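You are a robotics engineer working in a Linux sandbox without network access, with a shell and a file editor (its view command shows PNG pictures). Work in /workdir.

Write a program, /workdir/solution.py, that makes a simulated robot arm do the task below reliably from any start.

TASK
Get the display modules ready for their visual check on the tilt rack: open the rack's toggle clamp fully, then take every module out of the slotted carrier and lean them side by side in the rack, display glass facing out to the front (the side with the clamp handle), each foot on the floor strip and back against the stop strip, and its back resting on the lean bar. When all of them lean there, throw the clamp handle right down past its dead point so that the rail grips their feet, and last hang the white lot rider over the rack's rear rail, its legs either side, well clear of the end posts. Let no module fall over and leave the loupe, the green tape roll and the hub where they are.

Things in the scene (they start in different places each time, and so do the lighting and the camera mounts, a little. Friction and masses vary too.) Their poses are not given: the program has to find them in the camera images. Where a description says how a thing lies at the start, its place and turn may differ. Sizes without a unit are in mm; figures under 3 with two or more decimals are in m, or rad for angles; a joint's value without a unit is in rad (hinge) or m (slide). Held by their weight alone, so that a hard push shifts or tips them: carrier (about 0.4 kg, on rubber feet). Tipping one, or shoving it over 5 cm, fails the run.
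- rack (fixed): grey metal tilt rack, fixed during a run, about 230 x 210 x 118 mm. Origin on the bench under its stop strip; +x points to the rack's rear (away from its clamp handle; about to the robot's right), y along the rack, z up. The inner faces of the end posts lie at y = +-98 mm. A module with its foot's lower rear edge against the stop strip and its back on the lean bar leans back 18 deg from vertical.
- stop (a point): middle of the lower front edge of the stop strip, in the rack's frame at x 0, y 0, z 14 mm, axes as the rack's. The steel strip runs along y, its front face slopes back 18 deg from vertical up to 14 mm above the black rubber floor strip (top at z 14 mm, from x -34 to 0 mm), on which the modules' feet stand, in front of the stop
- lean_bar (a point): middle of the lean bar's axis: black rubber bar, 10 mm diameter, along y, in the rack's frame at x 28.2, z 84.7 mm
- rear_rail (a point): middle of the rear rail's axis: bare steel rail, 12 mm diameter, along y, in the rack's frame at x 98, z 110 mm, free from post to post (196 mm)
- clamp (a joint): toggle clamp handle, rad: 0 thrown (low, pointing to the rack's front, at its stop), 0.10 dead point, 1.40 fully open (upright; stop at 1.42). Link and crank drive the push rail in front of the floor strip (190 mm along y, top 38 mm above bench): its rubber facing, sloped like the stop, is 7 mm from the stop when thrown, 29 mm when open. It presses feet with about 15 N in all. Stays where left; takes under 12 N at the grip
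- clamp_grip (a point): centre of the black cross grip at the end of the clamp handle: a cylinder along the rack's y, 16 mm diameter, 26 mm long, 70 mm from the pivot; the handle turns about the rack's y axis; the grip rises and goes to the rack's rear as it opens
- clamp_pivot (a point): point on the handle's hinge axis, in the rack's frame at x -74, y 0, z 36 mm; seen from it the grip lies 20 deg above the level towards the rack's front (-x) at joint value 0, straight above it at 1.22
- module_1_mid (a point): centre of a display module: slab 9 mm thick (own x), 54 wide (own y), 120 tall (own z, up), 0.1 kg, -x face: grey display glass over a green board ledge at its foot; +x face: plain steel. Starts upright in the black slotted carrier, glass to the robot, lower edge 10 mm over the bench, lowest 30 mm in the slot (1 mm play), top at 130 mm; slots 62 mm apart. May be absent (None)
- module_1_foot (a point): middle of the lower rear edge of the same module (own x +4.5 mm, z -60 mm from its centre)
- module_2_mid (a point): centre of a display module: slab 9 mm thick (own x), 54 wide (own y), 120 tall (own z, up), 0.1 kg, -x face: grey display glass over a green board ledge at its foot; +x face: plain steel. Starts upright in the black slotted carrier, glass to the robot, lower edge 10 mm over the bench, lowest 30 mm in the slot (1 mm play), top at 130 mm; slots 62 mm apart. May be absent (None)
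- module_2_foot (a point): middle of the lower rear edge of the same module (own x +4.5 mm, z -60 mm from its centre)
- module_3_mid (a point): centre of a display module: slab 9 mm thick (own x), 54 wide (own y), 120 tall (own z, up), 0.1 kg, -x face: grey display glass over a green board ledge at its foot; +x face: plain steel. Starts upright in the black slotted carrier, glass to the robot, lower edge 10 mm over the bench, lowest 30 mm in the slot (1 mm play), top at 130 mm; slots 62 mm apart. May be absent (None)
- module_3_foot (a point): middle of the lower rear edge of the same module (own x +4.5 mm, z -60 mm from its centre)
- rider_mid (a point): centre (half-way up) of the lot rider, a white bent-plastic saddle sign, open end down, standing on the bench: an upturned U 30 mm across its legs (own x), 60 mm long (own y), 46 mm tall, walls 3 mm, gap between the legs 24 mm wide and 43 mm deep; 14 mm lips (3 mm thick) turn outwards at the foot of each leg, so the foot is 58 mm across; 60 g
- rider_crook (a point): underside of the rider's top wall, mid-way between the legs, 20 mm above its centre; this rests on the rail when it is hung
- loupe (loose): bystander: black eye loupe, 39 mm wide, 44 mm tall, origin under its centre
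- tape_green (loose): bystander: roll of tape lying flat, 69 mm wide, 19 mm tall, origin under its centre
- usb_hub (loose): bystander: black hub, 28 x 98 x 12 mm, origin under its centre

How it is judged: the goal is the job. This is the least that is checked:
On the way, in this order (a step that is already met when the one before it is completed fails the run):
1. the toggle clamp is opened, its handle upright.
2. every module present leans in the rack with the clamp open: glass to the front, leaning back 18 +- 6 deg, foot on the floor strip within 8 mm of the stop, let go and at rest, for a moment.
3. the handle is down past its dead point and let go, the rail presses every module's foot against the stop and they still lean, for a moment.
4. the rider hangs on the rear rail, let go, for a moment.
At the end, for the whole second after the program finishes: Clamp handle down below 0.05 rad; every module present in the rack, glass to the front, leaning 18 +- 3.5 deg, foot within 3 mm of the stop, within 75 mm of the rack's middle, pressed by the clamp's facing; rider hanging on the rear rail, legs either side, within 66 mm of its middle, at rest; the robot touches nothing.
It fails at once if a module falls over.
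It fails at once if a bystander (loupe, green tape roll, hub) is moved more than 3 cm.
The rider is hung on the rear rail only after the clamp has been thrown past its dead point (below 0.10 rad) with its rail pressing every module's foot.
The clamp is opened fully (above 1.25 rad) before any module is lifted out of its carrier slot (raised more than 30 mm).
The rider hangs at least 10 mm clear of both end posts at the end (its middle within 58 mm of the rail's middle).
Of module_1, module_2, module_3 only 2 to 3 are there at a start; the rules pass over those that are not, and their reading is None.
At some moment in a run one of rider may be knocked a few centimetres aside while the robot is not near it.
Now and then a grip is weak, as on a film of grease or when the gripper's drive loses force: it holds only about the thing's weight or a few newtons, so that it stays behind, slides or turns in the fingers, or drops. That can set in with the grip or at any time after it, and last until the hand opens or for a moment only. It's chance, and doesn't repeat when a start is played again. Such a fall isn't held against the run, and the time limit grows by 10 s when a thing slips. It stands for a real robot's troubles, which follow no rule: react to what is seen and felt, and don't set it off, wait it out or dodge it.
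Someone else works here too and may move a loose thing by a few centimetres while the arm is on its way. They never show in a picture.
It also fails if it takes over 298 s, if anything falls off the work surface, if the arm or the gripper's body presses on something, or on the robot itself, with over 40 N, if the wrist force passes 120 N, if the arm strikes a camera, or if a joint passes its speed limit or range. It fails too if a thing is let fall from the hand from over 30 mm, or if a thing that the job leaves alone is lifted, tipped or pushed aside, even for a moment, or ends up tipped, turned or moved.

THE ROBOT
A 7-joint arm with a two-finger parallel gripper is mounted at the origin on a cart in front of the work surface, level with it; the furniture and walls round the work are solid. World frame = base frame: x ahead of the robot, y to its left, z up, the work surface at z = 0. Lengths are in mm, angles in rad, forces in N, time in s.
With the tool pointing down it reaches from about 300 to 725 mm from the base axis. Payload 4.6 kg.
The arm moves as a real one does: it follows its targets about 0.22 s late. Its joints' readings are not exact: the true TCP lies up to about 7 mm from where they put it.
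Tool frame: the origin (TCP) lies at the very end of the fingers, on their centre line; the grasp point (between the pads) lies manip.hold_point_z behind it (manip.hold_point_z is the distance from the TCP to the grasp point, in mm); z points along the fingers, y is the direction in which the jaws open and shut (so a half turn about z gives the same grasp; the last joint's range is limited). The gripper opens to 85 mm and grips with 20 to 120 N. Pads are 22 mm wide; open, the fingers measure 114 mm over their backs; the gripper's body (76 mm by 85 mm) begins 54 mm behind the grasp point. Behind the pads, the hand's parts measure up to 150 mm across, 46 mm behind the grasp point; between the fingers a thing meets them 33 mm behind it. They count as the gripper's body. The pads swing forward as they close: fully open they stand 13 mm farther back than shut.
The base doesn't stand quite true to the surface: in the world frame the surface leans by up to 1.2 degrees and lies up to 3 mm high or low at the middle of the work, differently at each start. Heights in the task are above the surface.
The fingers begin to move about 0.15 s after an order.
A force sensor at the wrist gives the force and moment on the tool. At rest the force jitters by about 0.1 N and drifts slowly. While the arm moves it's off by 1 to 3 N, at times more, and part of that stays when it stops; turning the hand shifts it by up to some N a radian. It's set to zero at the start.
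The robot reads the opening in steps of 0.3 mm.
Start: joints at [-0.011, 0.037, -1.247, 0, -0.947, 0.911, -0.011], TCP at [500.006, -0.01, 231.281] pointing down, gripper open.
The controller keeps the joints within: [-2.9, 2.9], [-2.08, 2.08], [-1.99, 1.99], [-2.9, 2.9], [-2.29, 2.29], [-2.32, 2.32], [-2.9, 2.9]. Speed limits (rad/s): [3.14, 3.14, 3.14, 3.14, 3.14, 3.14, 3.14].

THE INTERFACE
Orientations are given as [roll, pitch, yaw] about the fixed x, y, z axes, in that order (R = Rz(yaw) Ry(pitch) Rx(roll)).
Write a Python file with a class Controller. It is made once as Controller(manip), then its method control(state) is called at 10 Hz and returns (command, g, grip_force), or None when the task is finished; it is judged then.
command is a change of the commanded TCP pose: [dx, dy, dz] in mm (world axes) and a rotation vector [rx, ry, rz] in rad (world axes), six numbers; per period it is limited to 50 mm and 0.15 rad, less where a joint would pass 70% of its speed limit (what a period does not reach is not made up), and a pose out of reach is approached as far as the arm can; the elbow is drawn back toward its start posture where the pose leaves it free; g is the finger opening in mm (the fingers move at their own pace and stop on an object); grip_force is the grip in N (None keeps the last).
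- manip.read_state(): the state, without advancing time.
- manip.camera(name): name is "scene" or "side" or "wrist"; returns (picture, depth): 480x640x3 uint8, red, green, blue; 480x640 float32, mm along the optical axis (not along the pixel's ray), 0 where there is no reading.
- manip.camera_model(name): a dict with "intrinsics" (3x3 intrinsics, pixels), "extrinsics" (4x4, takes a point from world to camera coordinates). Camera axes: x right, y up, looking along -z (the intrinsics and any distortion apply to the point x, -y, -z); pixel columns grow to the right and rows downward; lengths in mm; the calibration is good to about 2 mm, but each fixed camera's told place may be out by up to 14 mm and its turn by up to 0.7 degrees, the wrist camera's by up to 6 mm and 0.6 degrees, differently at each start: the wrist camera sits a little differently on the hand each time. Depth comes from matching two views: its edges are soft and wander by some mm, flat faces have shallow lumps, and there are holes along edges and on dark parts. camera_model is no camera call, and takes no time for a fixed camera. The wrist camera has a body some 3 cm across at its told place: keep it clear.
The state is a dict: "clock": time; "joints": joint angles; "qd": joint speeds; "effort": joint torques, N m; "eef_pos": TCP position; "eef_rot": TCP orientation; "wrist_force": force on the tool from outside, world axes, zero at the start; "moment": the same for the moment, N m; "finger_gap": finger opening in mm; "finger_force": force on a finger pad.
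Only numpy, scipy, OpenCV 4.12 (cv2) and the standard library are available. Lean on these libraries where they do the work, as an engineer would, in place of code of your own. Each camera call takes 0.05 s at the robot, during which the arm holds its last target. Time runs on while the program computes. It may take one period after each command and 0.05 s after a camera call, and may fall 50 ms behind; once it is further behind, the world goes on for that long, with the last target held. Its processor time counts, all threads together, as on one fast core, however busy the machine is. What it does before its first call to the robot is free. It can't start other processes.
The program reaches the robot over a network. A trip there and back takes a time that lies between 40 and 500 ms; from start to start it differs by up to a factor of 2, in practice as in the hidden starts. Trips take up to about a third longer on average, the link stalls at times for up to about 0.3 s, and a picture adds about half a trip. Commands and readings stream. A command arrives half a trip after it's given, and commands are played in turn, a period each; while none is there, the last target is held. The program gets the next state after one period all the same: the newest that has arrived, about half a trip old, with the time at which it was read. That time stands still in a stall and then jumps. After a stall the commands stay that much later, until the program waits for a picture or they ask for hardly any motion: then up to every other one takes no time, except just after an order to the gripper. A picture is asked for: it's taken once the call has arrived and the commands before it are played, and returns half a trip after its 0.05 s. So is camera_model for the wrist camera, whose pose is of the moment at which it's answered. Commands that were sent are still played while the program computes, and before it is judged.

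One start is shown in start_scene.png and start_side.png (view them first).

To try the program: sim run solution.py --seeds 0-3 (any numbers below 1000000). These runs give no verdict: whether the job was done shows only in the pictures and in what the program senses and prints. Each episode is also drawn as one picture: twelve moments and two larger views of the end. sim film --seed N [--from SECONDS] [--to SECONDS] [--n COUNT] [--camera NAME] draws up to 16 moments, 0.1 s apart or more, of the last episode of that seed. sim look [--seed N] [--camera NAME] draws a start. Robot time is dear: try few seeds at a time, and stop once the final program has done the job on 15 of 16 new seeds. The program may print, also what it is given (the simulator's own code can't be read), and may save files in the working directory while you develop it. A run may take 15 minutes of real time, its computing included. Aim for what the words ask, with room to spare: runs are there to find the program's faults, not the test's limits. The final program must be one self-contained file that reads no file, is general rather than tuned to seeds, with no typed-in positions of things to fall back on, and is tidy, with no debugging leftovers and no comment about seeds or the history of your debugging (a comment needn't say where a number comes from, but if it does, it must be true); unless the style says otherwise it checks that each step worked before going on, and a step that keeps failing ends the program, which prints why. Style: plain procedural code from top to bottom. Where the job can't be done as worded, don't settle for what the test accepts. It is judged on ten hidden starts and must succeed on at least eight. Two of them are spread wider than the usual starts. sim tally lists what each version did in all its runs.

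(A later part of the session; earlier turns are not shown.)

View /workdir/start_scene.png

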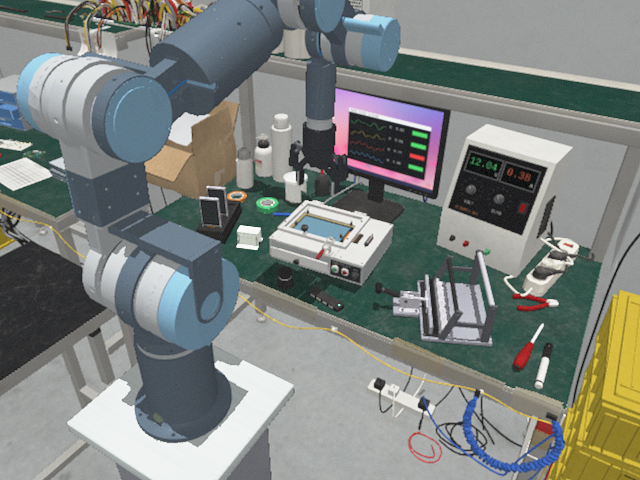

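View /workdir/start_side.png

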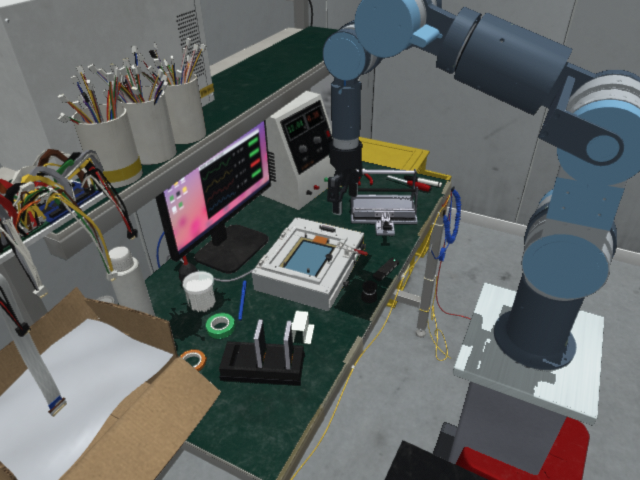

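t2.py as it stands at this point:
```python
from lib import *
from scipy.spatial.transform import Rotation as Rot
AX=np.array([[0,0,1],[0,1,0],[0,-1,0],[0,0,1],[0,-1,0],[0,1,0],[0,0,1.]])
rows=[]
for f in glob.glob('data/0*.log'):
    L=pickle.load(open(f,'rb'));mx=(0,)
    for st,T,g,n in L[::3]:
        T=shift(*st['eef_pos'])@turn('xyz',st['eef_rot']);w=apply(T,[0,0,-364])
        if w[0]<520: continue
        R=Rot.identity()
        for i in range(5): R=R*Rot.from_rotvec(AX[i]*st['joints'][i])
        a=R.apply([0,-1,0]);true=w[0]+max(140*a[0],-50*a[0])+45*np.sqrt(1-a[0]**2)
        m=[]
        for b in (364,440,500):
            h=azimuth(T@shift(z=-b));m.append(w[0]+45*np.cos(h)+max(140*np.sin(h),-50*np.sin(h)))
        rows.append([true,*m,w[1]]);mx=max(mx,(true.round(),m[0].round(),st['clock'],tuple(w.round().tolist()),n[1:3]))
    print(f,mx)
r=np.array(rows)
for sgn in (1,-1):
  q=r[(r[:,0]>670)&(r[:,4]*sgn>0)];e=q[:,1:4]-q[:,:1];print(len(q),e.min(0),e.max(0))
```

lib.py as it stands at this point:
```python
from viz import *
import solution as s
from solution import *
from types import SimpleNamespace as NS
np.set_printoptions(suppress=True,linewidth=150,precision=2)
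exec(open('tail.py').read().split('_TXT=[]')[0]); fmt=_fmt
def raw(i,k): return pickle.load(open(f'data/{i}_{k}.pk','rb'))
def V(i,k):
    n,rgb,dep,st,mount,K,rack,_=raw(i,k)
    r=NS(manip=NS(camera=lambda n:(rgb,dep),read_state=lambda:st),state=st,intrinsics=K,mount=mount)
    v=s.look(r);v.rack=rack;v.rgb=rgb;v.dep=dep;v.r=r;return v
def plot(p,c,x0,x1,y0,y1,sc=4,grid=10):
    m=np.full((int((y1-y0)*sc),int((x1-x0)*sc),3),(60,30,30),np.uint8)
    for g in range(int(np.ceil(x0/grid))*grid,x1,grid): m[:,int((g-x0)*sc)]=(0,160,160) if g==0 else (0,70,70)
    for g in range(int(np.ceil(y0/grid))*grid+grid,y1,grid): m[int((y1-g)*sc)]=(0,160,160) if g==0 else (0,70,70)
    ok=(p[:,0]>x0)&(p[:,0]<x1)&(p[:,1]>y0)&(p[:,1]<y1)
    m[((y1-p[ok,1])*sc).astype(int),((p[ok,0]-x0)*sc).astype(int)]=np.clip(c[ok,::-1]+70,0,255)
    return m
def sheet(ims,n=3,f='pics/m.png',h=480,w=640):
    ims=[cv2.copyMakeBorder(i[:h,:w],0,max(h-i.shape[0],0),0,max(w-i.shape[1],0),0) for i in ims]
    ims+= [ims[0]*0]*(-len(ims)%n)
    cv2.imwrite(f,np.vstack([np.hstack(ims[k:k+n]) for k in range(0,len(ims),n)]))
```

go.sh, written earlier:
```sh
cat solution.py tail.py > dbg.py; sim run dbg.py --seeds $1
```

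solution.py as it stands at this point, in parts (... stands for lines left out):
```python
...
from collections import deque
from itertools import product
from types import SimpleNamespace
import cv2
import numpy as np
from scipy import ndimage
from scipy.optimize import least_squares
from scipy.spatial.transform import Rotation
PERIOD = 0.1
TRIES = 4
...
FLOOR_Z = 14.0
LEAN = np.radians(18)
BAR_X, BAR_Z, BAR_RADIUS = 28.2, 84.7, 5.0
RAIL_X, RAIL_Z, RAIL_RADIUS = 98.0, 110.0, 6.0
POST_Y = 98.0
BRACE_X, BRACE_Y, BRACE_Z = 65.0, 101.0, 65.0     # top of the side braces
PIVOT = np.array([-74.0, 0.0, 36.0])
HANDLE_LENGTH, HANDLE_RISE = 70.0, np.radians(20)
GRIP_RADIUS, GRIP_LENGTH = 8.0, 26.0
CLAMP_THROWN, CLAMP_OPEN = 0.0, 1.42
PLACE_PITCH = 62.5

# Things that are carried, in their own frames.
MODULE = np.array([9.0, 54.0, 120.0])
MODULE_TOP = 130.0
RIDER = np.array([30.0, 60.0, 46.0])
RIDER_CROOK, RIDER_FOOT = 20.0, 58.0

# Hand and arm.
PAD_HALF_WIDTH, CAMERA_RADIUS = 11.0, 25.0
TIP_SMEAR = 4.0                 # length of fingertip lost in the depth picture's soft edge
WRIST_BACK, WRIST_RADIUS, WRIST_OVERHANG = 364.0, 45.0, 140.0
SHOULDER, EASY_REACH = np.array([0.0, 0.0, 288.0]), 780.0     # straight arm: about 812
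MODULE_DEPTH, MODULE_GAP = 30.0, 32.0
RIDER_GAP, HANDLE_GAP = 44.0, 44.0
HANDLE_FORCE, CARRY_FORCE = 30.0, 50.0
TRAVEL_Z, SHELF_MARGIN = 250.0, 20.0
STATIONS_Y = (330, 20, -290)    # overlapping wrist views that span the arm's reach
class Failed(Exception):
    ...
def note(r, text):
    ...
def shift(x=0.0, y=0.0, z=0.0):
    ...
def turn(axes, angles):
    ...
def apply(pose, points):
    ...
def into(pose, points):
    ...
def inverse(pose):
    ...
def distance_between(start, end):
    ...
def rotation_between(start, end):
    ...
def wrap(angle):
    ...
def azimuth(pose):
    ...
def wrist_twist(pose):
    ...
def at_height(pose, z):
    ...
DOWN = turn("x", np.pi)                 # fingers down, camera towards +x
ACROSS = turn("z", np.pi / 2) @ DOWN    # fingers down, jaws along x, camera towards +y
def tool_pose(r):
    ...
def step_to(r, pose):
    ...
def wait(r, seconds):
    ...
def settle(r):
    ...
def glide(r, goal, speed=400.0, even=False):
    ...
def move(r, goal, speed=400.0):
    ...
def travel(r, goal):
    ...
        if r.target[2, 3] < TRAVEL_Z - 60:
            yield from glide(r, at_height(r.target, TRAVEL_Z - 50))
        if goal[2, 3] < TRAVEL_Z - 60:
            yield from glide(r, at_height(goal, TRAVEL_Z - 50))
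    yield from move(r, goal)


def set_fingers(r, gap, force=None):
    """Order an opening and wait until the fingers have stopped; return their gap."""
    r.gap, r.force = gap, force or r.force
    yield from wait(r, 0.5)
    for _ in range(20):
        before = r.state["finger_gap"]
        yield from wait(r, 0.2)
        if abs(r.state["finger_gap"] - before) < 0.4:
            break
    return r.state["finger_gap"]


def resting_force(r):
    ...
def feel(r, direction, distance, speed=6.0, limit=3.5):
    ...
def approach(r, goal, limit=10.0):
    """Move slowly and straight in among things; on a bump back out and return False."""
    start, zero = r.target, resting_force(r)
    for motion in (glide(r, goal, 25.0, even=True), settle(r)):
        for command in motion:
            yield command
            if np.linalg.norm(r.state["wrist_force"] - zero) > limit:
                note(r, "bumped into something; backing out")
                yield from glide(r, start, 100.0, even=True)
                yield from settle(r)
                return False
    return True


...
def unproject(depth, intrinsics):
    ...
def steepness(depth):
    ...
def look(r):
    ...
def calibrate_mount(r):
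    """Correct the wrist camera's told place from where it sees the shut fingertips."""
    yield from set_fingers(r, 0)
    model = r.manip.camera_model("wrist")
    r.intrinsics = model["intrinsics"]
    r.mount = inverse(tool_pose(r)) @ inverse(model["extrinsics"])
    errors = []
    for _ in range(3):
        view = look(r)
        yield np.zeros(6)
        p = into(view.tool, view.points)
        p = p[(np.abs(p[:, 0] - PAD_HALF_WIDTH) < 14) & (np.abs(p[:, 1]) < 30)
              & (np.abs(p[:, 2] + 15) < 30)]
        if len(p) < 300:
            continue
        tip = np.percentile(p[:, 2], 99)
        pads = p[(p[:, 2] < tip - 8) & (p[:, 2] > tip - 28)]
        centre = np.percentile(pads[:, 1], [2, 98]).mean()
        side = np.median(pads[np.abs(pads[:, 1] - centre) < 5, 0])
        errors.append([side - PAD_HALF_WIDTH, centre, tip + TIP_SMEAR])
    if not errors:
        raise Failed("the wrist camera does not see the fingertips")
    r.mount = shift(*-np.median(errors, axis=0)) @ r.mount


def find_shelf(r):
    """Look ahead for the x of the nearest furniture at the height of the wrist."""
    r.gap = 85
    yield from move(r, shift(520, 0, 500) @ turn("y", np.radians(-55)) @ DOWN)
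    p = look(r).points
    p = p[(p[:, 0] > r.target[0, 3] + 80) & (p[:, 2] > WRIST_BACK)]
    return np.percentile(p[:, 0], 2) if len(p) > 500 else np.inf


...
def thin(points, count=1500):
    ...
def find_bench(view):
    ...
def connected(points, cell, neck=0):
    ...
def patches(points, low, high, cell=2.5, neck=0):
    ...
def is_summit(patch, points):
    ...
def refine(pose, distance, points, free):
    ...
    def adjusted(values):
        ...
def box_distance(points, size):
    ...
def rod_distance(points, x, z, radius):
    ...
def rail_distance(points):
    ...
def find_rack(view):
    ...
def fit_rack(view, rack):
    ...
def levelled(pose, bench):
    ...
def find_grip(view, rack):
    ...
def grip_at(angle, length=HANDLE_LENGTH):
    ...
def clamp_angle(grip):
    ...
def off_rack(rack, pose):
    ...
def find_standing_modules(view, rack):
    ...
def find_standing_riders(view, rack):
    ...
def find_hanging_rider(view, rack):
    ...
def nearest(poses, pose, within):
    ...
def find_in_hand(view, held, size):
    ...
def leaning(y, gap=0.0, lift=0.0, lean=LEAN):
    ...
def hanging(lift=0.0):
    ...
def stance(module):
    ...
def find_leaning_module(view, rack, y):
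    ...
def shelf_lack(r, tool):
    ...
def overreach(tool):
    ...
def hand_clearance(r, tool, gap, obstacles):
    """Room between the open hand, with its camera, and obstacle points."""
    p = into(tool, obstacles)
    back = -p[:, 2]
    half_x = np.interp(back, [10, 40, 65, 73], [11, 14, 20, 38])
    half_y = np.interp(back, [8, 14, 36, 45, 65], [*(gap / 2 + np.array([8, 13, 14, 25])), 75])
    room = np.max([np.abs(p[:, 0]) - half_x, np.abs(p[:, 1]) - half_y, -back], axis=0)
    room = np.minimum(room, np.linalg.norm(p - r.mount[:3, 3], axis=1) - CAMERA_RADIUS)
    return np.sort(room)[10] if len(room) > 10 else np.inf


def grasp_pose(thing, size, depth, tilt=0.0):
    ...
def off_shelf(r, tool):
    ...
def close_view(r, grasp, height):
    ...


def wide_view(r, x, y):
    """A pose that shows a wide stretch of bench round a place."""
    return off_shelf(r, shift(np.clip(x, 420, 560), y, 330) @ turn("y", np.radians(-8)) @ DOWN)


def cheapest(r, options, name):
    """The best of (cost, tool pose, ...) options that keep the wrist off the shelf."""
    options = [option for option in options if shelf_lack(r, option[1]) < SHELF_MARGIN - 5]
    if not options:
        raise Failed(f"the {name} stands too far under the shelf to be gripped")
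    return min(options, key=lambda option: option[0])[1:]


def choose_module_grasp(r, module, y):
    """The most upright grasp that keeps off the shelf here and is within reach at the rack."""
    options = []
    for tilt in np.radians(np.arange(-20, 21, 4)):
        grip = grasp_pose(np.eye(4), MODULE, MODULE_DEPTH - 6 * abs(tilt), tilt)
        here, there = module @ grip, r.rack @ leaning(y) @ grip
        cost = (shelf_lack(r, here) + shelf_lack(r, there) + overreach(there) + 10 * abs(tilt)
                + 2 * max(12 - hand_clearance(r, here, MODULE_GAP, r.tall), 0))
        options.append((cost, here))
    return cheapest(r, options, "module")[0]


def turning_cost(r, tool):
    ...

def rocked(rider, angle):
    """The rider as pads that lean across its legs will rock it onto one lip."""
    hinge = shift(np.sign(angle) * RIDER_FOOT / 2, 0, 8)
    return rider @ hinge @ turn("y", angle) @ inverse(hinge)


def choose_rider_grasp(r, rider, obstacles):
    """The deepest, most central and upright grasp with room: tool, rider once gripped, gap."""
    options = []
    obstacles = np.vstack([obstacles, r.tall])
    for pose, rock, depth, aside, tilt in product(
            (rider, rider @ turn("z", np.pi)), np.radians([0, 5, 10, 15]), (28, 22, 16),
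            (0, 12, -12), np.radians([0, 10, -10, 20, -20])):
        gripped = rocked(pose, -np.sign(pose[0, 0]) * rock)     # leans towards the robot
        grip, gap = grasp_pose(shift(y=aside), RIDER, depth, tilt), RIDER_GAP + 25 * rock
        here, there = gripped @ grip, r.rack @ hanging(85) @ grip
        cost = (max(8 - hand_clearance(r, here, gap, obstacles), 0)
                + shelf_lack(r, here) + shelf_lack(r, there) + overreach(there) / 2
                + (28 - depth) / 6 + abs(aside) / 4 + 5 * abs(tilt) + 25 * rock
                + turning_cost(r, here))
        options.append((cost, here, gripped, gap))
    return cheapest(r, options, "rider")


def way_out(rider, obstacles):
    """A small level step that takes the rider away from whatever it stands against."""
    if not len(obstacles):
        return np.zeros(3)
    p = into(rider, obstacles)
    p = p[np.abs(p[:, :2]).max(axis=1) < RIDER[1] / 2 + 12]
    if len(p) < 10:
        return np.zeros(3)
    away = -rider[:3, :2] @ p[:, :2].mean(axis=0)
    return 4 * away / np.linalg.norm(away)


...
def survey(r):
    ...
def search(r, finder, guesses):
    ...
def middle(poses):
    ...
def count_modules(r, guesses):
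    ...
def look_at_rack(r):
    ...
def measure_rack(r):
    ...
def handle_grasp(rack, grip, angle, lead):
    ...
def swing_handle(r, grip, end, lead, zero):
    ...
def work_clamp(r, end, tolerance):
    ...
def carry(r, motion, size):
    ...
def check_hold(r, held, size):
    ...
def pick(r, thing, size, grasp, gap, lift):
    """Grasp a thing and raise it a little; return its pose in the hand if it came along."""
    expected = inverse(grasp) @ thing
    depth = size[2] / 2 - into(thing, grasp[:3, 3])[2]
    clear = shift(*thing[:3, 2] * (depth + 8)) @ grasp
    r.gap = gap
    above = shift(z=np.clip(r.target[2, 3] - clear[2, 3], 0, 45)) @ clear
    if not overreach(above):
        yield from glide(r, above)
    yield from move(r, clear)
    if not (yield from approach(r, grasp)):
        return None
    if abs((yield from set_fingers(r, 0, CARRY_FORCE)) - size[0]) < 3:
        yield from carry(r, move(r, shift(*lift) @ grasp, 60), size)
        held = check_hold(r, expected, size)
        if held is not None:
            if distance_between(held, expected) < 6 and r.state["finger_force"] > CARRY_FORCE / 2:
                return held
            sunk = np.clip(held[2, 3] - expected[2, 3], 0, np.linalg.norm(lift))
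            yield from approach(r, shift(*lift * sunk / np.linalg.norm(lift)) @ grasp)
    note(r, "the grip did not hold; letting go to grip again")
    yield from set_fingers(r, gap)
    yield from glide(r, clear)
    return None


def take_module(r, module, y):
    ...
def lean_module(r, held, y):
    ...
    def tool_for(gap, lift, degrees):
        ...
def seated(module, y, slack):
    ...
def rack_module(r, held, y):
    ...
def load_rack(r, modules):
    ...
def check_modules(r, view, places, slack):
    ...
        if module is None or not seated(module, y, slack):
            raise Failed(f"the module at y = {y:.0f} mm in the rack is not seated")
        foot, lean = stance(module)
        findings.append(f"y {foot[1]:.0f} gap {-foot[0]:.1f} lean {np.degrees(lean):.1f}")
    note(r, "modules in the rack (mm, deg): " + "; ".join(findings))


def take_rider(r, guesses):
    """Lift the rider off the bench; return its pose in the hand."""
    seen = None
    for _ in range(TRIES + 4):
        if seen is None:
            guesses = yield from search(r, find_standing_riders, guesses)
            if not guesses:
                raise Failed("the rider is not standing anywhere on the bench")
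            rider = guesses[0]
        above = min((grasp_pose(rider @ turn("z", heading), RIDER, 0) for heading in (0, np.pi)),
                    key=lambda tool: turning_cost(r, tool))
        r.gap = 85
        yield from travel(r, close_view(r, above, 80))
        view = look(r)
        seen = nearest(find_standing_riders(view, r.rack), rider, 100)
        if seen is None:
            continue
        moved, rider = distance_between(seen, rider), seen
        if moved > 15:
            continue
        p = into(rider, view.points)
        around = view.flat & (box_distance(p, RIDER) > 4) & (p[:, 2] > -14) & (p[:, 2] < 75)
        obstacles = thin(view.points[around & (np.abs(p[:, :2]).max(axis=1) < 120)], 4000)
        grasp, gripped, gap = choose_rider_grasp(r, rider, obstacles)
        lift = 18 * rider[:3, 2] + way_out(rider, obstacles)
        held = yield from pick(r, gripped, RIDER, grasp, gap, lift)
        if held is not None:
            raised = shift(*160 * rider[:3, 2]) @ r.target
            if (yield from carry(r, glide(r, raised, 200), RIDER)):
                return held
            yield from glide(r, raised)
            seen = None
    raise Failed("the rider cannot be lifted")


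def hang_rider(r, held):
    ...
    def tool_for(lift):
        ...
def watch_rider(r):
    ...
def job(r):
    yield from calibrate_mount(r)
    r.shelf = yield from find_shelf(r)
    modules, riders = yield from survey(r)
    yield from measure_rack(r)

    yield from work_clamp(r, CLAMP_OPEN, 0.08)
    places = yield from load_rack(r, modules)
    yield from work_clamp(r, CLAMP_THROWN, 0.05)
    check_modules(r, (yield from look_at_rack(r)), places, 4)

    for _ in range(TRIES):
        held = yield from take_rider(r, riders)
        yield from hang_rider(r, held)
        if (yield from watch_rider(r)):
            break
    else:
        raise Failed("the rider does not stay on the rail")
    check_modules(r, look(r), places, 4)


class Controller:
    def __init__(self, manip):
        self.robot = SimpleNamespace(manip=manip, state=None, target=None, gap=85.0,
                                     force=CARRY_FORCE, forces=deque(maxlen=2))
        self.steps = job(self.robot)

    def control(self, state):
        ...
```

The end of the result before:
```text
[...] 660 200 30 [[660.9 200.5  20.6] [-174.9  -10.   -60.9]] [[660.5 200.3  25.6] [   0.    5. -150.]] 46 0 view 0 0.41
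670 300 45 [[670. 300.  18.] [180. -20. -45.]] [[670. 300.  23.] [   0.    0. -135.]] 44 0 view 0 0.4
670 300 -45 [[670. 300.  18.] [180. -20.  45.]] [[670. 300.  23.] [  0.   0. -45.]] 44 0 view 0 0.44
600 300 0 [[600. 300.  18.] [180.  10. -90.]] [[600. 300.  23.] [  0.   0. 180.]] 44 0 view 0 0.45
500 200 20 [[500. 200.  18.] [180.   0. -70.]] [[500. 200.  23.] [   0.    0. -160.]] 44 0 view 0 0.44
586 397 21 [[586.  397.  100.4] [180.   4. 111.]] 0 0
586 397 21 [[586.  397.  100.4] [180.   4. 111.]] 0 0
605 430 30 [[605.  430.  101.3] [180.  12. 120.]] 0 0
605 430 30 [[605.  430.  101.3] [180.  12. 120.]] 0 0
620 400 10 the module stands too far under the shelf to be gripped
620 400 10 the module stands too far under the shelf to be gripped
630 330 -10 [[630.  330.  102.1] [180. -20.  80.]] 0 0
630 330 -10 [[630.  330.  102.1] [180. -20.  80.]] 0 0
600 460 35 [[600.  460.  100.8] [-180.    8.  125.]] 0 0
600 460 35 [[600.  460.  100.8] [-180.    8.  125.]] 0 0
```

```bash
cd /workdir; bash go.sh 206 | cut -c1-200; f=$(ls -t data/*.txt|head -1); grep -E 'find_shelf' $f; sed -n '/standing_riders/,$p' $f | tail -32 | head -24; python3 t2.py | grep $(basename $f .txt); python3 -c "
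from lib import *
L=pickle.load(open('${f%txt}log','rb'))
print(max(abs(l[0]['qd']).max() for l in L))
for l in L:
    if 'take_rider' in l[3] and ('set_fingers' in l[3] or 'carry' in l[3] and 'pick' in l[3]): print(round(l[0]['clock'],1),l[0]['wrist_force'],round(l[0]['finger_gap'],1),round(l[0]['finger_force']))"
```

```text
seed 206: ran (144.62 s, 0.67 s of it while the program computed)
  peaks (forces smoothed over 0.04 s; joint_speed as a share of its limit): {'wrist_N': 49.01, 'joint_speed': 0.49}; upsets: ['rider was moved 22 mm at 44.2 s', 'rider knocked at 51.0 s']
  printed:
    id 082522096
     34.1 s: clamp handle at 1.42 rad
     89.8 s: modules in the rack (mm, deg): y 31 gap 0.5 lean 18.0; y -30 gap 0.2 lean 18.2
    105.5 s: clamp handle at 0.01 rad
    108.8 s: modules in the rack (mm, deg): y 31 gap 0.0 lean 17.9; y -30 gap 0.5 lean 18.5
    119.9 s: what the hand holds has shifted by 18 mm
    120.2 s: the grip did not hold; letting go to grip again
    128.2 s: what the hand holds has shifted by 3 mm
    143.0 s: rider at rest on the rail, 3 mm from its middle
    143.2 s: modules in the rack (mm, deg): y 30 gap 0.5 lean 18.1; y -30 gap -0.2 lean 17.8
    Job done.
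seed 206 drawn, picture: /workdir/pics/film_46_206.png
1 run
   6.8 find_shelf [4.5s] -> 718.28
 120.2 approach [0.3s] -> True
 120.9 set_fingers [0.7s] -> 46.19
 121.2 pick [6.6s] -> None
 122.8 shot 25 wrist
 122.8 find_standing_riders -> ([[637.3 287.7  20.6] [-0.4 -1.5 14.2]])
 122.8 choose_rider_grasp -> ([[637.7 287.8  24.2] [-173.5   -0.4  -75.8]], [[637.8 287.8  23.2] [   0.4    6.5 -165.8]], 46.18)
 126.3 approach [1.6s] -> True
 127.0 set_fingers [0.7s] -> 30.17
 128.2 shot 26 wrist
 128.2 find_in_hand -> [[-0.9  0.   4.1] [-179.7    0.    90. ]]
 128.2 check_hold -> [[-0.9  0.   4.1] [-179.7    0.    90. ]]
 128.2 pick [5.4s] -> [[-0.9  0.   4.1] [-179.7    0.    90. ]]
 129.4 take_rider [20.6s] -> [[-0.9  0.   4.1] [-179.7    0.    90. ]]
 133.4 shot 27 wrist
 133.4 find_in_hand -> [[-0.8  0.   4.2] [-179.8    0.    90. ]]
 133.4 check_hold -> [[-0.8  0.   4.2] [-179.8    0.    90. ]]
 136.6 approach [2.3s] -> True
 138.7 feel [2.1s] -> True
 139.4 set_fingers [0.7s] -> 49.93
 140.2 hang_rider [10.7s] -> None
 142.0 shot 28 wrist
 142.0 find_hanging_rider -> [ 96.    3.7 119.3]
 143.0 shot 29 wrist
 143.0 find_hanging_rider -> [ 96.2   3.3 119.3]
data/082522096.log (np.float64(697.0), np.float64(698.0), 68.025, (582.0, 396.0, 546.0), ['load_rack', 'take_module'])
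1.55060518042888
118.1 [0.61 0.4  0.62] 46.2 0
118.2 [0.69 0.55 0.03] 46.2 0
118.3 [ 0.63  0.55 -0.12] 46.2 0
118.4 [ 0.85  0.54 -0.09] 44.9 0
118.5 [ 0.38 -0.58 27.51] 30.7 34
118.6 [-3.19 -0.48 16.72] 30.2 48
118.7 [-0.87 -0.36 -0.95] 29.1 56
118.8 [ 0.84  0.67 -0.25] 29.9 9
118.9 [0.8  0.64 0.24] 29.9 1
119.0 [0.8  0.47 0.23] 29.9 1
119.1 [0.7  0.77 0.29] 29.9 1
119.2 [ 0.77  0.68 -0.09] 29.9 1
119.3 [ 0.7  -0.09  0.23] 29.9 1
119.4 [0.93 0.73 0.38] 29.9 1
119.5 [0.84 0.53 0.24] 29.9 1
119.6 [ 0.71  0.6  -0.03] 29.9 1
120.2 [0.65 0.49 0.03] 29.9 1
120.3 [0.95 0.67 0.01] 29.9 1
120.4 [0.97 0.42 0.1 ] 29.9 1
120.5 [1.02 0.57 0.13] 32.3 0
120.6 [0.56 0.43 0.14] 45.7 0
120.7 [0.53 0.69 0.26] 46.2 0
120.8 [0.8  0.4  0.11] 46.2 0
126.3 [0.69 0.58 0.16] 46.2 0
126.4 [0.58 0.67 0.25] 46.2 0
126.5 [0.66 0.92 0.35] 46.2 0
126.6 [0.83 0.48 0.09] 46.2 0
126.7 [0.83 0.68 0.26] 32.8 0
126.8 [-3.72 -0.75 19.57] 30.2 48
126.9 [-3.47 -0.91 19.29] 30.2 48
127.0 [-3.47 -0.76 19.38] 30.2 48
127.1 [-3.73 -0.71 19.42] 30.2 48
127.2 [-3.48 -0.92 19.27] 30.2 48
127.3 [-3.91 -0.98 16.55] 30.2 48
127.4 [ 1.2   0.54 -0.5 ] 29.9 48
127.5 [ 0.78  0.43 -0.26] 29.9 48
127.6 [0.22 0.13 0.12] 29.9 48
127.7 [ 0.53  0.87 -0.3 ] 29.9 48
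127.8 [ 0.56  0.53 -0.34] 29.9 48
127.9 [ 0.7   0.64 -0.22] 29.9 48
```

```bash
cd /workdir; python3 - <<'E'
s=open('solution.py').read()
def rep(a,b):
    global s
    assert s.count(a)==1,a
    s=s.replace(a,b)
rep('''    """The rider as pads that lean across its legs will rock it onto one lip."""
    hinge = shift(np.sign(angle) * RIDER_FOOT / 2, 0, 8)
''','''    """The rider once pads that lean across its legs have rocked it into line with them."""
    hinge = shift(z=RIDER[2] / 6)
''')
rep("RIDER_CROOK, RIDER_FOOT = 20.0, 58.0","RIDER_CROOK = 20.0")
open('solution.py','w').write(s)
E
(cat solution.py; cat <<'E'
def job(r):
    yield from calibrate_mount(r)
    r.shelf = yield from find_shelf(r)
    modules, riders = yield from survey(r)
    r.shelf -= 65
    held = yield from take_rider(r, riders)
DROP=[]
E
cat tail.py) > probe.py; sim run probe.py --seeds 1; tail -12 $(ls -t data/*.txt|head -1)
```

```text
seed 1: ran (79.36 s, 1.7 s of it while the program computed)
  peaks (forces smoothed over 0.04 s; joint_speed as a share of its limit): {'wrist_N': 17.93, 'joint_speed': 0.39}
  printed:
    id 083125745
     25.7 s: the grip did not hold; letting go to grip again
     32.9 s: the grip did not hold; letting go to grip again
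     40.2 s: the grip did not hold; letting go to grip again
     47.6 s: the grip did not hold; letting go to grip again
     55.0 s: the grip did not hold; letting go to grip again
     62.2 s: the grip did not hold; letting go to grip again
     69.5 s: the grip did not hold; letting go to grip again
     76.8 s: the grip did not hold; letting go to grip again
    Stopped: the rider cannot be lifted.
seed 1 drawn, picture: /workdir/pics/film_47_1.png
1 run
  64.9 choose_rider_grasp -> ([[634.9 310.4  17.8] [165.3  -9.6  90.4]], [[633.6 310.4  22.6] [ -0.1 -14.5  -2.1]], 50.54)
  68.8 approach [1.9s] -> True
  69.5 set_fingers [0.7s] -> 34.98
  70.2 set_fingers [0.7s] -> 50.46
  70.7 pick [5.8s] -> None
  72.2 shot 15 wrist
  72.2 find_standing_riders -> ([[632.6 311.3  22.4] [  0.1  -0.5 178.3]])
  72.2 choose_rider_grasp -> ([[635.9 311.2  17.8] [165.3  -9.6  90.9]], [[634.6 311.2  22.6] [ -0.1 -14.5  -1.7]], 50.54)
  76.1 approach [1.9s] -> True
  76.8 set_fingers [0.7s] -> 34.98
  77.5 set_fingers [0.7s] -> 50.46
  78.0 pick [5.8s] -> None
```

```bash
cd /workdir; python3 - <<'E'
s=open('solution.py').read()
def rep(a,b):
    global s
    assert s.count(a)==1,a
    s=s.replace(a,b)
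rep('''    if abs((yield from set_fingers(r, 0, CARRY_FORCE)) - size[0]) < 3:
''','''    # A thing gripped askew wedges the pads apart until it is lifted and can line up.
    if size[0] - 3 < (yield from set_fingers(r, 0, CARRY_FORCE)) < (size[0] + gap) / 2:
''')
rep('''            if distance_between(held, expected) < 6 and r.state["finger_force"] > CARRY_FORCE / 2:
''','''            if (distance_between(held, expected) < 7 and abs(r.state["finger_gap"] - size[0]) < 3
                    and r.state["finger_force"] > CARRY_FORCE / 2):
''')
open('solution.py','w').write(s)
E
(cat solution.py; sed -n '/^def job(r):/,$p' probe.py | awk '/^def job/{n++} n==2') > probe2.py;  sim run probe2.py --seeds 1; tail -8 $(ls -t data/*.txt|head -1)
```

```text
seed 1: ran (29.23 s, 0.33 s of it while the program computed)
  peaks (forces smoothed over 0.04 s; joint_speed as a share of its limit): {'wrist_N': 15.98, 'joint_speed': 0.39}
  printed:
    id 083545230
     26.5 s: what the hand holds has shifted by 2 mm
    Job done.
seed 1 drawn, picture: /workdir/pics/film_48_1.png
1 run
  20.9 choose_rider_grasp -> ([[630.3 308.8  17.3] [165.3  -9.6  91.4]], [[629.  308.9  22.2] [ -0.1 -14.5  -1.1]], 50.54)
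  24.7 approach [1.9s] -> True
  25.4 set_fingers [0.7s] -> 35.24
  26.5 shot 9 wrist
  26.5 find_in_hand -> [[-0.  -0.  -2.7] [170.4   0.   90. ]]
  26.5 check_hold -> [[-0.  -0.  -2.7] [170.4   0.   90. ]]
  26.5 pick [5.6s] -> [[-0.  -0.  -2.7] [170.4   0.   90. ]]
  27.8 take_rider [12.9s] -> [[-0.  -0.  -2.7] [170.4   0.   90. ]]
```

```bash
cd /workdir; md5sum solution.py; for r in 300-303 304-307; do sim run solution.py --seeds $r; done > final2.txt; grep -v -E 'drawn|printed' final2.txt | sed 's/(forces smoothed.*limit)//'
```

```text
e83abbbaf2fd2e2dc484b5330e3b3525  solution.py
seed 300: ran (164.37 s, 1.82 s of it while the program computed)
  peaks : {'wrist_N': 45.23, 'joint_speed': 0.42}; upsets: ['rider was moved 15 mm at 42.8 s']
     33.7 s: clamp handle at 1.39 rad
     87.6 s: modules in the rack (mm, deg): y 31 gap -0.5 lean 17.5; y -30 gap -0.1 lean 17.7
    103.4 s: clamp handle at 0.02 rad
    106.9 s: modules in the rack (mm, deg): y 31 gap -0.8 lean 17.4; y -30 gap -0.5 lean 17.6
    116.4 s: bumped into something; backing out
    122.8 s: bumped into something; backing out
    129.9 s: bumped into something; backing out
    137.2 s: bumped into something; backing out
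    144.3 s: bumped into something; backing out
    151.2 s: bumped into something; backing out
    157.0 s: bumped into something; backing out
    162.1 s: bumped into something; backing out
    Stopped: the rider cannot be lifted.
seed 301: ran (156.73 s, 0.6 s of it while the program computed)
  peaks : {'wrist_N': 49.24, 'joint_speed': 0.6}; upsets: ['rider was moved 23 mm at 39.1 s']
     33.9 s: clamp handle at 1.42 rad
    111.1 s: modules in the rack (mm, deg): y 61 gap 0.3 lean 17.9; y -0 gap 1.7 lean 18.6; y -62 gap 0.7 lean 18.1
    126.6 s: clamp handle at 0.00 rad
    130.0 s: modules in the rack (mm, deg): y 61 gap 0.2 lean 18.1; y -0 gap 0.7 lean 18.1; y -62 gap 0.5 lean 17.9
    155.2 s: rider at rest on the rail, 2 mm from its middle
    155.4 s: modules in the rack (mm, deg): y 61 gap 0.4 lean 18.1; y 0 gap 1.3 lean 18.5; y -62 gap 0.6 lean 18.1
    Job done.
seed 302: ran (135.72 s, 0.46 s of it while the program computed)
  peaks : {'wrist_N': 43.94, 'joint_speed': 0.42}; upsets: ['rider was moved 35 mm at 40.8 s']
     34.2 s: clamp handle at 1.41 rad
     89.3 s: modules in the rack (mm, deg): y 31 gap -0.1 lean 17.4; y -30 gap 0.7 lean 18.2
    104.9 s: clamp handle at 0.01 rad
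    108.3 s: modules in the rack (mm, deg): y 30 gap 0.9 lean 18.2; y -30 gap 0.5 lean 17.8
    124.7 s: what the hand holds has shifted by 5 mm
    134.1 s: rider at rest on the rail, 2 mm from its middle
    134.4 s: modules in the rack (mm, deg): y 30 gap -0.0 lean 17.5; y -30 gap 0.7 lean 17.9
    Job done.
seed 303: ran (163.96 s, 0.35 s of it while the program computed)
  peaks : {'wrist_N': 35.8, 'joint_speed': 0.43}; upsets: ['rider knocked at 53.9 s']
     32.1 s: clamp handle at 1.41 rad
     75.0 s: what the hand holds has shifted by 2 mm
     95.1 s: what the hand holds has shifted by 17 mm
     95.3 s: the grip did not hold; letting go to grip again
    118.7 s: modules in the rack (mm, deg): y 62 gap 0.7 lean 18.0; y 1 gap 1.3 lean 18.6; y -61 gap 0.3 lean 18.0
    134.0 s: clamp handle at 0.01 rad
    137.3 s: modules in the rack (mm, deg): y 62 gap 0.8 lean 18.2; y 1 gap 0.9 lean 18.2; y -60 gap -0.1 lean 17.8
    148.3 s: what the hand holds has shifted by 2 mm
    162.4 s: rider at rest on the rail, 3 mm from its middle
    162.6 s: modules in the rack (mm, deg): y 61 gap 1.0 lean 18.2; y 1 gap 1.0 lean 18.4; y -60 gap -0.2 lean 17.6
    Job done.
4 run
seed 304: ran (160.5 s, 0.47 s of it while the program computed)
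  peaks : {'wrist_N': 46.34, 'joint_speed': 0.56}
     33.3 s: clamp handle at 1.40 rad
    113.8 s: modules in the rack (mm, deg): y 60 gap 0.9 lean 17.9; y -0 gap 1.5 lean 18.4; y -61 gap 0.6 lean 18.0
    129.2 s: clamp handle at 0.01 rad
    132.6 s: modules in the rack (mm, deg): y 60 gap 0.7 lean 18.0; y -0 gap 1.2 lean 18.4; y -61 gap 0.5 lean 17.8
    158.9 s: rider at rest on the rail, 2 mm from its middle
    159.1 s: modules in the rack (mm, deg): y 60 gap 1.1 lean 18.1; y 0 gap 1.1 lean 18.3; y -61 gap 0.6 lean 18.1
    Job done.
seed 305: ran (128.48 s, 0.57 s of it while the program computed)
  peaks : {'wrist_N': 47.75, 'joint_speed': 0.42}; upsets: ['rider knocked at 14.2 s']
     32.9 s: clamp handle at 1.40 rad
     83.3 s: modules in the rack (mm, deg): y 30 gap 2.1 lean 18.7; y -30 gap -0.1 lean 17.8
     98.6 s: clamp handle at 0.01 rad
    101.9 s: modules in the rack (mm, deg): y 30 gap 1.9 lean 18.6; y -30 gap 0.3 lean 18.2
    127.0 s: rider at rest on the rail, 3 mm from its middle
    127.1 s: modules in the rack (mm, deg): y 31 gap 1.5 lean 18.4; y -30 gap 0.4 lean 18.0
    Job done.
seed 306: ran (127.6 s, 0.37 s of it while the program computed)
  peaks : {'wrist_N': 36.44, 'joint_speed': 0.56}; upsets: ['rider was moved 31 mm at 34.1 s']
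     32.1 s: clamp handle at 1.40 rad
     43.9 s: what the hand holds has shifted by 3 mm
     82.7 s: modules in the rack (mm, deg): y 31 gap 1.4 lean 18.6; y -30 gap 1.3 lean 18.7
     98.0 s: clamp handle at 0.02 rad
    101.3 s: modules in the rack (mm, deg): y 31 gap 0.6 lean 18.1; y -30 gap 1.0 lean 18.6
    126.1 s: rider at rest on the rail, 3 mm from its middle
    126.3 s: modules in the rack (mm, deg): y 32 gap 0.9 lean 18.4; y -30 gap 1.6 lean 18.8
    Job done.
seed 307: ran (135.53 s, 0.48 s of it while the program computed)
  peaks : {'wrist_N': 45.77, 'joint_speed': 0.49}
     33.4 s: clamp handle at 1.41 rad
     89.1 s: modules in the rack (mm, deg): y 30 gap -0.1 lean 17.7; y -30 gap 1.1 lean 18.5
    104.7 s: clamp handle at 0.01 rad
    108.1 s: modules in the rack (mm, deg): y 30 gap -0.1 lean 17.8; y -30 gap 0.1 lean 18.0
    134.0 s: rider at rest on the rail, 4 mm from its middle
    134.2 s: modules in the rack (mm, deg): y 31 gap 0.2 lean 18.0; y -30 gap 0.3 lean 18.1
    Job done.
4 run
```

```bash
cd /workdir; sim film --seed 300 --from 111 --to 117.5 --n 12 --camera wrist; sim film --seed 300 --from 114 --to 117 --n 2 --camera side; sim film --seed 300 --from 114 --to 117 --n 2 --camera scene
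```

```text
picture: /workdir/pics/part_4_300.png
picture: /workdir/pics/part_5_300.png
picture: /workdir/pics/part_6_300.png
```

View /workdir/pics/part_4_300.png

View /workdir/pics/part_5_300.png

View /workdir/pics/part_6_300.png

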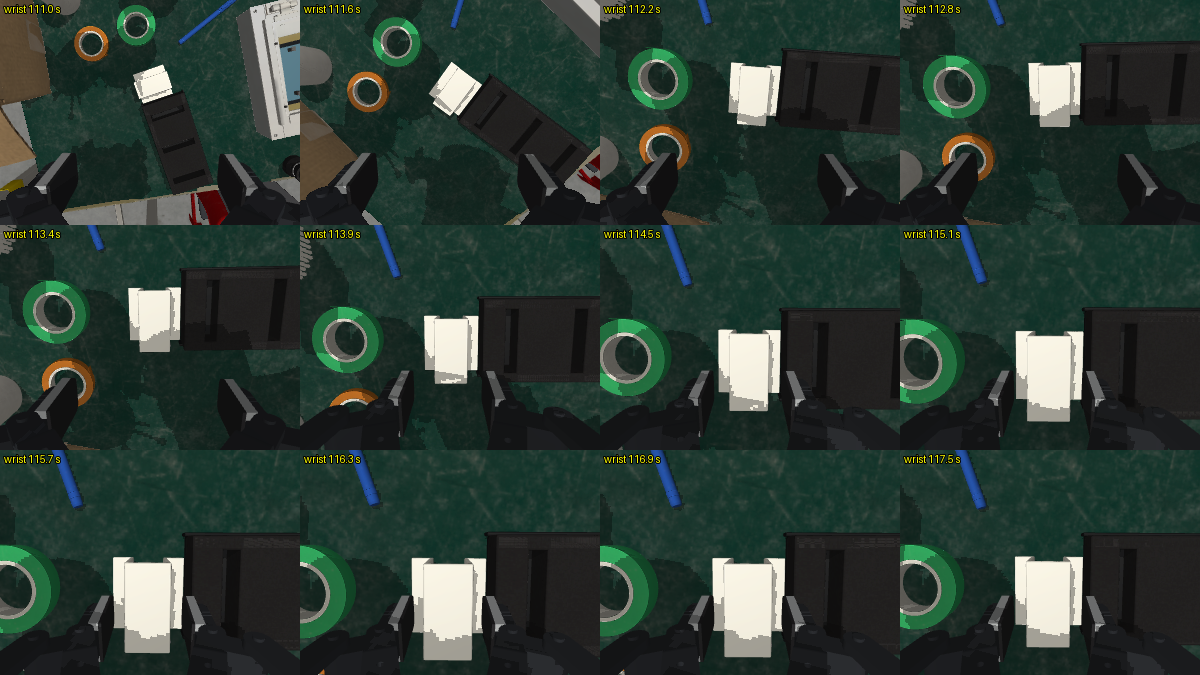

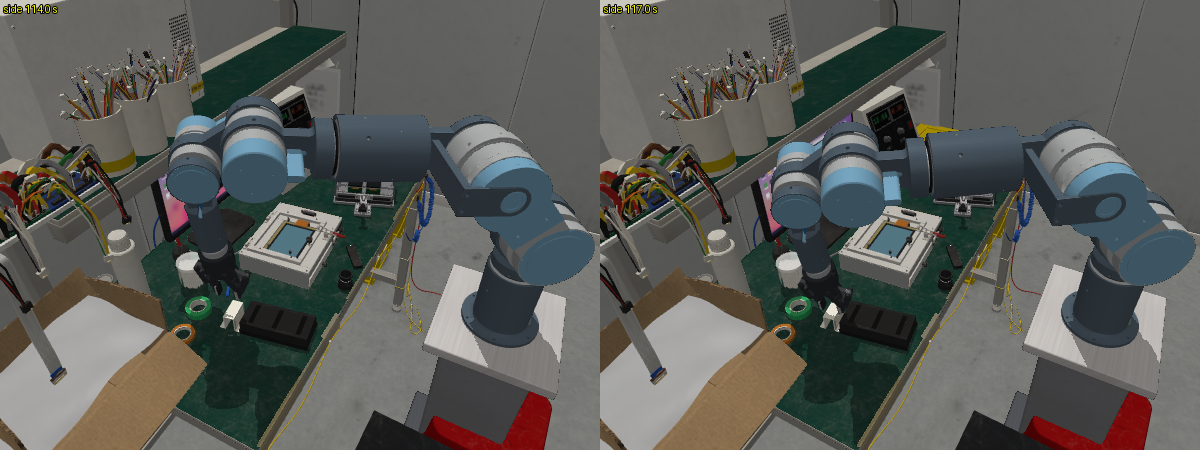

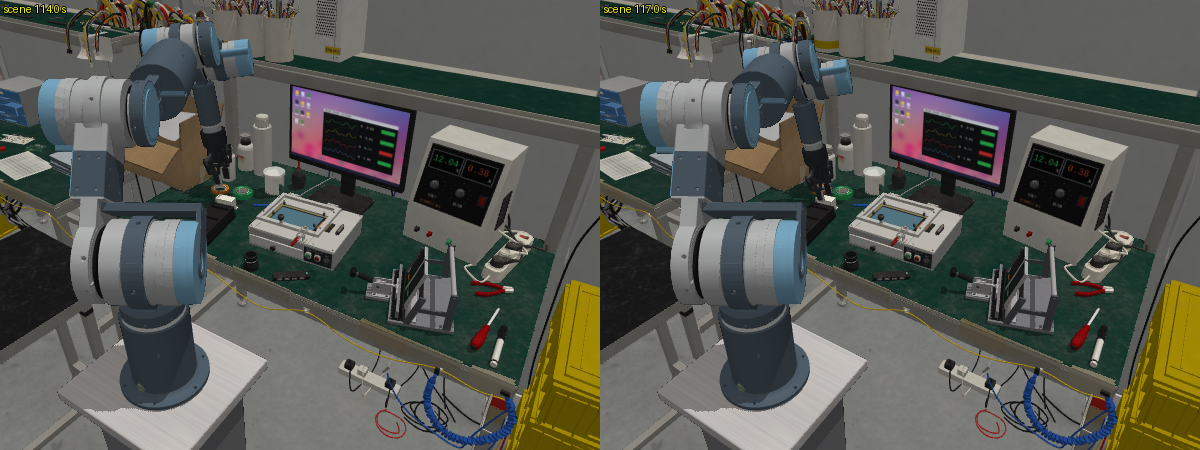

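```bash
cd /workdir; python3 - <<'E'
s=open('solution.py').read()
def sub(a,b,new):
    global s
    i=s.index(a);j=s.index(b,i);s=s[:i]+new+s[j:]
def rep(a,b):
    global s
    assert s.count(a)==1,a
    s=s.replace(a,b)
sub("def choose_rider_grasp(","def way_out(",'''def rider_grasp_styles(bumps):
    """Ways to grip the rider, best liked first; each bump rules out the deepest."""
    styles = product((28, 22, 16, 12)[min(bumps, 3):], np.radians([0, 10, -10, 20, -20]),
                     np.radians([0, 5, 10, 15, -5, -10]), (0, 12, -12),
                     ((RIDER_GAP, 0), (RIDER_GAP, 4), (RIDER_GAP, -4), (RIDER_GAP - 6, 0)))
    return sorted(((28 - depth) / 5 + 5 * abs(tilt) + 25 * abs(rock) + abs(along) / 4
                   + (RIDER_GAP - gap) / 4 + abs(across) / 3,
                   depth, tilt, rock, along, across, gap + 25 * abs(rock))
                  for depth, tilt, rock, along, (gap, across) in styles)


def choose_rider_grasp(r, rider, obstacles, bumps):
    """The best liked grasp that leaves room: tool pose, the rider's pose once gripped, gap."""
    obstacles = np.vstack([obstacles, thin(r.tall, 500)])
    options, best = [], np.inf
    for dislike, depth, tilt, rock, along, across, gap in rider_grasp_styles(bumps):
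        if dislike > best:
            break
        grip = grasp_pose(shift(y=along), RIDER, depth, tilt)
        there = r.rack @ hanging(85) @ grip
        for pose in (rider, rider @ turn("z", np.pi)):
            gripped = rocked(pose @ shift(across), -np.sign(pose[0, 0]) * rock)
            here = gripped @ grip
            cost = (dislike + turning_cost(r, here) + overreach(there) / 2
                    + shelf_lack(r, here) + shelf_lack(r, there))
            if cost < best and clears_shelf(r, here):
                room = hand_clearance(r, here, gap, obstacles) - 2 * bumps
                cost += max(8 - room, 0) + 3 * max(4 - room, 0)
                options.append((cost, here, gripped, gap))
                best = min(best, cost)
    return cheapest(options, "rider")


''')
sub("def cheapest(","    if not options:",'''def clears_shelf(r, tool):
    return shelf_lack(r, tool) < SHELF_MARGIN - 5


def cheapest(options, name):
    """The rest of the (cost, ...) option with the lowest cost."""
''')
rep('''        options.append((cost, here))
    return cheapest(r, options, "module")[0]''','''        if clears_shelf(r, here):
            options.append((cost, here))
    return cheapest(options, "module")[0]''')
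rep("np.sort(room)[10] if len(room) > 10 else np.inf","np.partition(room, 4)[4] if len(room) > 4 else np.inf     # a few may be stray")
rep('''                note(r, "bumped into something; backing out")
''','''                note(r, "bumped into something; backing out")
                r.bumps += 1
''')
rep("force=CARRY_FORCE, forces=deque(maxlen=2))","force=CARRY_FORCE, forces=deque(maxlen=2), bumps=0)")
rep('''    seen = None
    for _ in range(TRIES + 4):''','''    seen, r.bumps = None, 0
    for _ in range(TRIES + 4):''')
rep("choose_rider_grasp(r, rider, obstacles)\n","choose_rider_grasp(r, rider, obstacles, r.bumps)\n")
rep("< 120)], 4000)","< 100)], 4000)")
open('solution.py','w').write(s)
E
awk 'length>100' solution.py; cat > t3.py <<'E'
from lib import *
import time
def run(r,rider,obs,tag):
    t=time.time();g,p,gap=choose_rider_grasp(r,rider,obs,0);q=inverse(rider)@g
    print(tag,fmt(q),round(gap),'room',round(hand_clearance(r,g,gap,obs),1),'lack',round(shelf_lack(r,g)),round(time.time()-t,2))
for f in sorted(glob.glob('data/0*.txt')):
  I=f[5:-4];ls=open(f).read().splitlines();k=None;ks=[]
  for i,l in enumerate(ls[:-1]):
    if ' shot ' in l:k=int(l.split()[2])
    if 'find_standing_riders' in l and 'choose_rider' in ls[i+1] and k>9: ks.append(k)
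  if not ks: continue
  v=V(I,ks[0]);r=v.r;r.rack=v.rack;r.shelf=718;r.tall=np.zeros((0,3));r.target=v.tool;rider=find_standing_riders(v,v.rack)[0]
  p=into(rider,v.points);ar=v.flat&(box_distance(p,RIDER)>4)&(p[:,2]>-14)&(p[:,2]<75)
  run(r,rider,thin(v.points[ar&(abs(p[:,:2]).max(1)<100)],4000),I)
for h,sg in ((40,1),(40,-1),(62,1),(80,-1)):
  for x in (500,620):
    rider=shift(x,300,23)@turn('z',np.radians(15));r.target=grasp_pose(rider,RIDER,0)
    run(r,rider,apply(rider,np.c_[sg*np.random.uniform(31,100,4000),np.random.uniform(-45,45,4000),np.full(4000,h-23)]),(h,sg,x))
E
python3 t3.py
```

```text
063518804 [[-0.  0. -5.] [180. -20. -90.]] 44 room 15.1 lack 0 0.03
064050615 [[ 0.  0. -5.] [-180.  -20.  -90.]] 44 room 20.4 lack 0 0.02
064050966 [[ 0.  0. -5.] [180.   0.  90.]] 44 room 24.5 lack 0 0.01
065038664 [[-0.  0. -5.] [180.   0. -90.]] 44 room 52.5 lack 0 0.01
070226565 [[ 0.  0. -5.] [-180.    0.  -90.]] 44 room 36.7 lack 0 0.01
070226953 [[ 0.  0. -5.] [-180.    0.  -90.]] 44 room 9.2 lack 0 0.01
070943523 [[-0.  0. -5.] [-180.    0.  -90.]] 44 room 22.9 lack 0 0.01
070944599 [[-1.1 -0.  -5. ] [174.9 -10.  -89.1]] 46 room 9.6 lack 0 0.04
072052356 [[ 0.  0. -5.] [-180.    0.  -90.]] 44 room 28.4 lack 0 0.01
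072052469 [[ 0.  0. -5.] [180.   0. -90.]] 44 room 16.1 lack 0 0.01
072053610 [[ 0.  0. -5.] [-180.  -10.  -90.]] 44 room 14.1 lack 0 0.01
072809200 [[ 1.1  0.  -5. ] [-174.9  -10.   -90.9]] 46 room 25.2 lack 0 0.05
072809863 [[-0.  0. -5.] [-180.    0.  -90.]] 44 room 13.7 lack 0 0.01
072809980 [[-0. 12. -5.] [180. -20. -90.]] 44 room 9.2 lack 0 0.27
073331693 [[ 0.  0. -5.] [-180.    0.  -90.]] 44 room 75.5 lack 0 0.01
073837198 [[ 0.  0. -5.] [-180.    0.  -90.]] 44 room 37.6 lack 0 0.01
082522096 [[ 0.6 -0.   1. ] [-175.    0.  -90.]] 46 room 7.7 lack 0 0.07
083125745 [[-1.1  0.  -5. ] [174.9 -10.  -89.1]] 46 room 21.2 lack 0 0.05
(40, 1, 500) [[-4. -0. 11.] [180.   0.  90.]] 44 room 5.1 lack 0 0.71
(40, 1, 620) [[-3.9 -0.   7. ] [175.   0.  90.]] 46 room 4.8 lack 0 0.94
(40, -1, 500) [[ 4.  0. 11.] [180.   0.  90.]] 44 room 5.3 lack 0 0.67
(40, -1, 620) [[ 3.7  0.  11. ] [175.   0.  90.]] 46 room 2.4 lack 0 2.29
(62, 1, 500) [[-0.7 -0.  -4.6] [165.  -0.  90.]] 51 room 2.9 lack 0 2.46
(62, 1, 620) [[-0.7 -0.  -4.6] [165.  -0.  90.]] 51 room 3.2 lack 0 1.72
(80, -1, 500) [[ 4.6  0.  10.9] [-170.    0.   90.]] 48 room 1.2 lack 0 2.52
(80, -1, 620) [[ 3.7  0.  11. ] [175.   0.  90.]] 46 room -15.4 lack 0 2.0
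```

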